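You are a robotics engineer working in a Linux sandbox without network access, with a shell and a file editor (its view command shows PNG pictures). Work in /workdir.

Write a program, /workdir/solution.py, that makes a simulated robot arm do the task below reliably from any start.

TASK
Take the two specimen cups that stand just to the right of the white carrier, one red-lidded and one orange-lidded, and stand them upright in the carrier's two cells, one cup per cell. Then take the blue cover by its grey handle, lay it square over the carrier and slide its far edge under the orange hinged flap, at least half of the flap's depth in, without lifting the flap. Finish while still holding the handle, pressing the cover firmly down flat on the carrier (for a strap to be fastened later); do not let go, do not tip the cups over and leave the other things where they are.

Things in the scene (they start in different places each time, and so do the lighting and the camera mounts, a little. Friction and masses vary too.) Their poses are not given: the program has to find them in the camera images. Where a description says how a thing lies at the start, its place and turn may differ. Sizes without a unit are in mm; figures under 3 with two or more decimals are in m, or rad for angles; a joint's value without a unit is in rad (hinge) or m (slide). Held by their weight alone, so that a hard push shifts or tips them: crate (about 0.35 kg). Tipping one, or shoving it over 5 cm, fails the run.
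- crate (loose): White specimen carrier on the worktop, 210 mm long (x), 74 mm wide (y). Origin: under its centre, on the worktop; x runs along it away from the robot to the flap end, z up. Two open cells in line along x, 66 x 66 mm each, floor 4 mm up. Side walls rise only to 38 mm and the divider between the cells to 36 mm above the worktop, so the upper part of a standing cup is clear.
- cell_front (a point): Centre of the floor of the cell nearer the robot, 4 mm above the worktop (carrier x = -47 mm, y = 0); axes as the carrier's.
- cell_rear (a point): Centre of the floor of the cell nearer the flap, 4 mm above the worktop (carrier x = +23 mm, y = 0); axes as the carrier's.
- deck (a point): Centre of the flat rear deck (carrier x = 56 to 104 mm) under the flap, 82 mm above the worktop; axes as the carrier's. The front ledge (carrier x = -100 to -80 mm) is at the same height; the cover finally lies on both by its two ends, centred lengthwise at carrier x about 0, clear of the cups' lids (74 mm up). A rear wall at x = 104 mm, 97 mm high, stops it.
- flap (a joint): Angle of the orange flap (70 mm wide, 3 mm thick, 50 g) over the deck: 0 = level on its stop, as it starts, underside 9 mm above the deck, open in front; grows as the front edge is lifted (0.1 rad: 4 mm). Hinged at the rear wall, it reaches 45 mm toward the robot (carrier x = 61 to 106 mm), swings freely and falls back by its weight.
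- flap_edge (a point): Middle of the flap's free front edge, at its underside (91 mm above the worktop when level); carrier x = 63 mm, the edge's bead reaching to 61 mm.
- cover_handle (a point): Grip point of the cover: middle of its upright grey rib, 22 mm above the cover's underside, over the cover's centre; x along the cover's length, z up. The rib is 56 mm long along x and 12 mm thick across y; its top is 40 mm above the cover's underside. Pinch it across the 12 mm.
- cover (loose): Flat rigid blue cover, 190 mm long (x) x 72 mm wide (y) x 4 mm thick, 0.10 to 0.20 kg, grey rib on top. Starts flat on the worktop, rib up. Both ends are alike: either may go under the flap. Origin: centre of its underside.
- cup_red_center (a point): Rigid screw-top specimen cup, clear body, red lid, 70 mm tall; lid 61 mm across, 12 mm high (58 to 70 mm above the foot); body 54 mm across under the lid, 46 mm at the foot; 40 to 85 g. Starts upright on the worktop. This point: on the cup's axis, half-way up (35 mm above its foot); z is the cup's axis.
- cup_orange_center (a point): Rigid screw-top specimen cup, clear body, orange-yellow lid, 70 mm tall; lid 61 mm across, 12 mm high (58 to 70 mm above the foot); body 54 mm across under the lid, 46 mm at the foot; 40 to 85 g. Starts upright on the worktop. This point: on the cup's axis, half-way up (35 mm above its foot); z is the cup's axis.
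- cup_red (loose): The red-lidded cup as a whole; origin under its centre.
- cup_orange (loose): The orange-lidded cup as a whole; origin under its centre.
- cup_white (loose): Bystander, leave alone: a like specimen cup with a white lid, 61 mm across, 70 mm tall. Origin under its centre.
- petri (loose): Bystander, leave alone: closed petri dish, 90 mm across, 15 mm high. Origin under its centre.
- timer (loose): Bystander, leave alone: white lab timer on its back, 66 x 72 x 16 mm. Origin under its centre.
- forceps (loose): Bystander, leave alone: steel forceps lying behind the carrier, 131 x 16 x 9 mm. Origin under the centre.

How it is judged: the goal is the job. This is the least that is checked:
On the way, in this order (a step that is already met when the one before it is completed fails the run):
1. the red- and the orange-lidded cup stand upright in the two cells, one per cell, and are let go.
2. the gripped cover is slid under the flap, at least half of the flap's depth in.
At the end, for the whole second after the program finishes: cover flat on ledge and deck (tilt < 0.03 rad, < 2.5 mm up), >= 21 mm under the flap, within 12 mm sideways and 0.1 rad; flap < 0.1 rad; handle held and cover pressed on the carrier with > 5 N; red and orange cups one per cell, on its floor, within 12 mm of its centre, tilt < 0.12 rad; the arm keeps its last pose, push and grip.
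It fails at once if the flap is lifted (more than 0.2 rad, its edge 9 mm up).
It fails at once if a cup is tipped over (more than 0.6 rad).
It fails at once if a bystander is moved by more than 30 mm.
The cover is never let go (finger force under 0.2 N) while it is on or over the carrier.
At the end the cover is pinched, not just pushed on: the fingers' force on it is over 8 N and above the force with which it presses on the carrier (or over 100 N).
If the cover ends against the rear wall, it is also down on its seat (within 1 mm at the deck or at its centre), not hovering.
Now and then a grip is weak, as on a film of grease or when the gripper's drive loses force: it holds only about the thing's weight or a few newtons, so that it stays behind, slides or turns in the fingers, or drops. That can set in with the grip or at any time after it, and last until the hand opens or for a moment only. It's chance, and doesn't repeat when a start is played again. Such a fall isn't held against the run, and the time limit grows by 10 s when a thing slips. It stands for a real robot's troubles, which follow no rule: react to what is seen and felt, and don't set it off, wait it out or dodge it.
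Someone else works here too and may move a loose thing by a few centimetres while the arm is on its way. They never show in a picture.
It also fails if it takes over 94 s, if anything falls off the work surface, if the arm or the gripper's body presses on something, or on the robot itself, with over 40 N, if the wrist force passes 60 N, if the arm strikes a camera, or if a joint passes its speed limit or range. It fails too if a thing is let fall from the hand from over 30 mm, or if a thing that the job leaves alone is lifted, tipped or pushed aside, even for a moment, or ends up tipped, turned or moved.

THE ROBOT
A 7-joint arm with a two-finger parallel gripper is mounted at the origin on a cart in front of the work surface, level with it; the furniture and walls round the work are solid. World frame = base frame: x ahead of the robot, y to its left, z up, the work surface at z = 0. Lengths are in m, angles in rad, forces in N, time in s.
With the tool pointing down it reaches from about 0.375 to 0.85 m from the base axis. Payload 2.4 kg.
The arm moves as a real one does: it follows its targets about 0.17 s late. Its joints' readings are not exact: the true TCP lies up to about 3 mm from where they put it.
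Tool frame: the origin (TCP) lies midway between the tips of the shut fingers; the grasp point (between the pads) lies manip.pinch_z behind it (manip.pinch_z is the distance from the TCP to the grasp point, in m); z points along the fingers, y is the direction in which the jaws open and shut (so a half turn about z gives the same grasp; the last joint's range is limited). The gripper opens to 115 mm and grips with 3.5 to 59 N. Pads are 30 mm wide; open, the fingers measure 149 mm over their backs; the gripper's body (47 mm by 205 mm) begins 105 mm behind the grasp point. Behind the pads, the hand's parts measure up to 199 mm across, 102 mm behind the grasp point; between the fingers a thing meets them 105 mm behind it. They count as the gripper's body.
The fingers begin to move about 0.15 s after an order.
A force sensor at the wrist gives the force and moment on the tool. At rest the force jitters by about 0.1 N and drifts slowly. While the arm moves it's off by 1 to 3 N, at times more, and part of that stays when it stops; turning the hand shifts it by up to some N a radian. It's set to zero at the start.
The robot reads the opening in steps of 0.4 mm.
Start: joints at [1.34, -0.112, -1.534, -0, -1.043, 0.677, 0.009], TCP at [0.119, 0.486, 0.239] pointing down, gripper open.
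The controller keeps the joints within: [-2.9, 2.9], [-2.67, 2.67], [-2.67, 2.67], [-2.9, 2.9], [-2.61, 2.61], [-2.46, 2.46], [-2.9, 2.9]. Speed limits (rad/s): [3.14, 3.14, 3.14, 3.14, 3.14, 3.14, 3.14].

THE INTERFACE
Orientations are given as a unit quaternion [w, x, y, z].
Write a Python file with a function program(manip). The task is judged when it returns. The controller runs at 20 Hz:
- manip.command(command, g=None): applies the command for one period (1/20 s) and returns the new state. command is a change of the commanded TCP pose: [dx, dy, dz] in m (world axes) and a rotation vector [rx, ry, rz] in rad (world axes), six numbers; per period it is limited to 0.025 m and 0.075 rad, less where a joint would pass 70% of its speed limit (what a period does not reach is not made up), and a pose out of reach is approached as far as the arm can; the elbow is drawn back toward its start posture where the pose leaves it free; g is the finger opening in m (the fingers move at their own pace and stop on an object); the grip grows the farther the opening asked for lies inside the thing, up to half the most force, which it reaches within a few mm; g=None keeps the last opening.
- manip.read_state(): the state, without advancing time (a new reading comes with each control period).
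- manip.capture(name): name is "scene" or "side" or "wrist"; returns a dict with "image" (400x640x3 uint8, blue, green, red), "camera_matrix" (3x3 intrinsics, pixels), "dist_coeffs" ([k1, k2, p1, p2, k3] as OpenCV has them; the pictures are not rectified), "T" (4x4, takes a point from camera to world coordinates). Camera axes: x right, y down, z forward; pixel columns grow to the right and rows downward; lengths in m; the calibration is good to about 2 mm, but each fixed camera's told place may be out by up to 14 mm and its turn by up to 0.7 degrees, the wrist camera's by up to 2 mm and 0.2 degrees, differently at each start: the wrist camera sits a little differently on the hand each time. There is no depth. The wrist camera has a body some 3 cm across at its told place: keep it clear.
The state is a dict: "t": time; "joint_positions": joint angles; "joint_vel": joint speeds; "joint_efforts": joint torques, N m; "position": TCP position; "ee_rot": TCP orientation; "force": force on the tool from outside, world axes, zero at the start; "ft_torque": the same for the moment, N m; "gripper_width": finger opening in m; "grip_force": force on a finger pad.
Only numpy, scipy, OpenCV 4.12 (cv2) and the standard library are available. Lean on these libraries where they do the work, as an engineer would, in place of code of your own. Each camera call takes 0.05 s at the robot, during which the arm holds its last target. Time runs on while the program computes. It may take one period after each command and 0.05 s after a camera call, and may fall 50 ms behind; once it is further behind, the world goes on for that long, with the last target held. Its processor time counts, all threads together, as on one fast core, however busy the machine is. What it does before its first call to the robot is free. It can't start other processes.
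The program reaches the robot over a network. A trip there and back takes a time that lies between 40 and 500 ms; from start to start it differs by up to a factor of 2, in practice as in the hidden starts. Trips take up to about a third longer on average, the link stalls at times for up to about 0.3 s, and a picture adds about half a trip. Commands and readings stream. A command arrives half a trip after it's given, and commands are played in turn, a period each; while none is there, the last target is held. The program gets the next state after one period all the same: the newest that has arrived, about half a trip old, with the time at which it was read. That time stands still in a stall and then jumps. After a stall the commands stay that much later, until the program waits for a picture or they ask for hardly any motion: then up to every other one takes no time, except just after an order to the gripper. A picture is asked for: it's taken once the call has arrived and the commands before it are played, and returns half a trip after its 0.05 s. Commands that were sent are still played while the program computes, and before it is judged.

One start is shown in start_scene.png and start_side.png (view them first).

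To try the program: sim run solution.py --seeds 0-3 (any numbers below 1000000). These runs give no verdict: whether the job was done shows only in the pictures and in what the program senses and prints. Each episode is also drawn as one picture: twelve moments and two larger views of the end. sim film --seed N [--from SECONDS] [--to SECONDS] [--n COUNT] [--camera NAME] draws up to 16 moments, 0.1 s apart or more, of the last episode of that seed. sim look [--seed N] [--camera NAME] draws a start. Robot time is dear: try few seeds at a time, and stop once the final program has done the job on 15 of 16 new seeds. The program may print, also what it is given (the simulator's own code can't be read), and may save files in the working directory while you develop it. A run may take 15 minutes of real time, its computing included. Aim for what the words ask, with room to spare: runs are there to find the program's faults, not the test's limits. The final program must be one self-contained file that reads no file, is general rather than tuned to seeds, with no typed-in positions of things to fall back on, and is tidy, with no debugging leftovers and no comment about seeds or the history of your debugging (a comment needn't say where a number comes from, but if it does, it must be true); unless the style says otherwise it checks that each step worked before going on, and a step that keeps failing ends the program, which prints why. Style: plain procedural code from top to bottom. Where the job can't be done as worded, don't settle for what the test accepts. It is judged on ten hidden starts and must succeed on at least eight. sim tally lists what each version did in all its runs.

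View /workdir/start_scene.png

View /workdir/start_side.png

```bash
cd /workdir; ls -la; sim --help; sim run --help; sim look --help; sim film --help; nproc; python3 -c "import cv2,scipy,sys;print(cv2.__version__,scipy.__version__,sys.version)"
```

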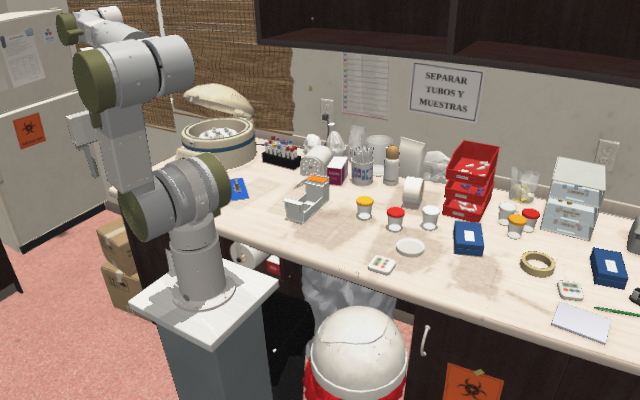

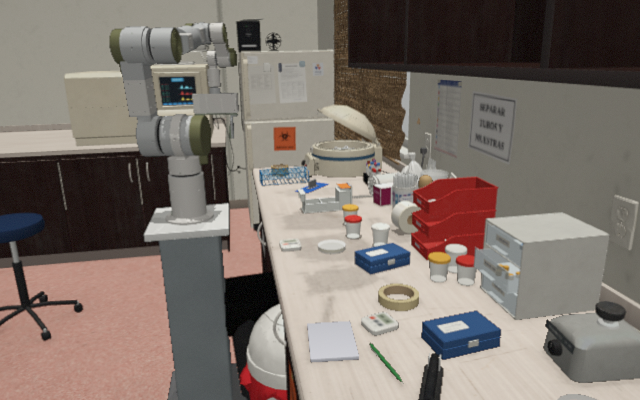

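```text
total 748
drwxr-xr-x  3 agent agent   4096 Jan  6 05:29 .
drwxr-xr-x 23 root  root    4096 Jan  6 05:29 ..
drwxr-xr-x  2 agent agent   4096 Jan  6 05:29 pics
-rw-r--r--  1 agent agent 386104 Jan  1  1970 start_scene.png
-rw-r--r--  1 agent agent 362980 Jan  1  1970 start_side.png
usage: sim [-h] {run,look,film,tally} ...

positional arguments:
  {run,look,film,tally}

options:
  -h, --help            show this help message and exit
usage: sim run [-h] [--seeds SEEDS] [--film] program

positional arguments:
  program

options:
  -h, --help     show this help message and exit
  --seeds SEEDS
  --film
usage: sim look [-h] [--seed SEED] [--camera CAMERA]

options:
  -h, --help       show this help message and exit
  --seed SEED
  --camera CAMERA
usage: sim film [-h] [--seed SEED] [--from START] [--to STOP] [--n N]
                [--camera CAMERA]

options:
  -h, --help       show this help message and exit
  --seed SEED
  --from START
  --to STOP
  --n N
  --camera CAMERA
4
4.12.0 1.16.1 3.13.15 (main, Aug  5 2026, 12:25:43) [GCC 15.3.0]
```

```bash
cd /workdir; mkdir -p d; cat > probe.py <<'E'
import numpy as np, cv2, pickle, time
def program(manip):
    s=manip.read_state(); print(s, manip.pinch_z, [a for a in dir(manip) if not a.startswith('_')])
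    out={}
    for n in ['scene','side','wrist']:
        c=manip.capture(n); out[n]=c
        print(n,c['camera_matrix'],c['dist_coeffs'],c['T'],manip.read_state()['t'],c.keys())
    out['s']=s
    pickle.dump(out,open('d/p_%d.pkl'%int(time.time()*1000),'wb'))
E
sim run probe.py --seeds 0; for i in 1 2 3; do sim look --seed $i --camera scene; done; ls pics d
```

```text
seed 0: ran (1.68 s)
  peaks (forces smoothed over 0.04 s; joint_speed as a share of its limit): {'wrist_N': 1.16, 'joint_speed': 0.01}
  printed:
    {'t': 0.0, 'joint_positions': array([ 1.33978117e+00, -1.06676145e-01, -1.54424891e+00,  1.39009437e-03,
           -1.04543993e+00,  6.76766916e-01,  8.80603465e-03]), 'joint_vel': array([-4.01743847e-03,  1.95653977e-02, -2.72887240e-02,  3.53173009e-03,
           -1.00141188e-02,  5.43805506e-03,  6.34898519e-05]), 'joint_efforts': array([-3.12230239e-02, -3.38714534e+01,  3.90778081e+01, -1.75087749e+00,
            2.72956742e+00,  8.89755340e-02,  3.63488957e-02]), 'position': array([0.11674628, 0.48004261, 0.23002374]), 'ee_rot': array([-0.00753281, -0.61749461,  0.78652225, -0.00513995]), 'force': array([0., 0., 0.]), 'ft_torque': array([-0.0028984 , -0.00187479, -0.00435966]), 'grip_force': 0.0, 'gripper_width': 0.11534} 0.0115 ['Unreachable', 'capture', 'command', 'pinch_z', 'read_state']
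    scene [[447.43330389   0.         320.64285949]
     [  0.         447.43330389 198.21187533]
     [  0.           0.           1.        ]] [-0.12253126  0.          0.          0.          0.        ] [[ 0.49832428 -0.431887    0.75176228 -0.65971541]
     [-0.86628348 -0.21301906  0.45185817 -0.81945729]
     [-0.03501197 -0.87641114 -0.48028915  0.83269943]
     [ 0.          0.          0.          1.        ]] 0.1 dict_keys(['image', 'camera_matrix', 'dist_coeffs', 'T'])
    side [[484.68674274   0.         323.63303939]
     [  0.         484.68674274 198.09736492]
     [  0.           0.           1.        ]] [-0.01849072  0.          0.          0.          0.        ] [[ 0.98139225 -0.07654252  0.17609795  0.18704017]
     [-0.18992808 -0.25215996  0.94886389 -1.88115178]
     [-0.02822358 -0.96465362 -0.2620054   0.57712854]
     [ 0.          0.          0.          1.        ]] 0.2333 dict_keys(['image', 'camera_matrix', 'dist_coeffs', 'T'])
    wrist [[385.22948321   0.         326.2654586 ]
     [  0.         385.22948321 198.47994383]
     [  0.           0.           1.        ]] [0.01678668 0.         0.         0.         0.        ] [[ 9.71336203e-01 -2.27923651e-01 -6.75039967e-02  1.44839115e-01]
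     [-2.37709750e-01 -9.31627947e-01 -2.74888055e-01  5.61559292e-01]
     [-2.35120690e-04  2.83055078e-01 -9.59103627e-01  4.19910391e-01]
     [ 0.00000000e+00  0.00000000e+00  0.00000000e+00  1.00000000e+00]] 0.3583 dict_keys(['image', 'camera_matrix', 'dist_coeffs', 'T'])
1 run
picture: /workdir/pics/look_1.png
picture: /workdir/pics/look_2.png
picture: /workdir/pics/look_3.png
d:
p_1799213424646.pkl

pics:
look_1.png
look_2.png
look_3.png
```

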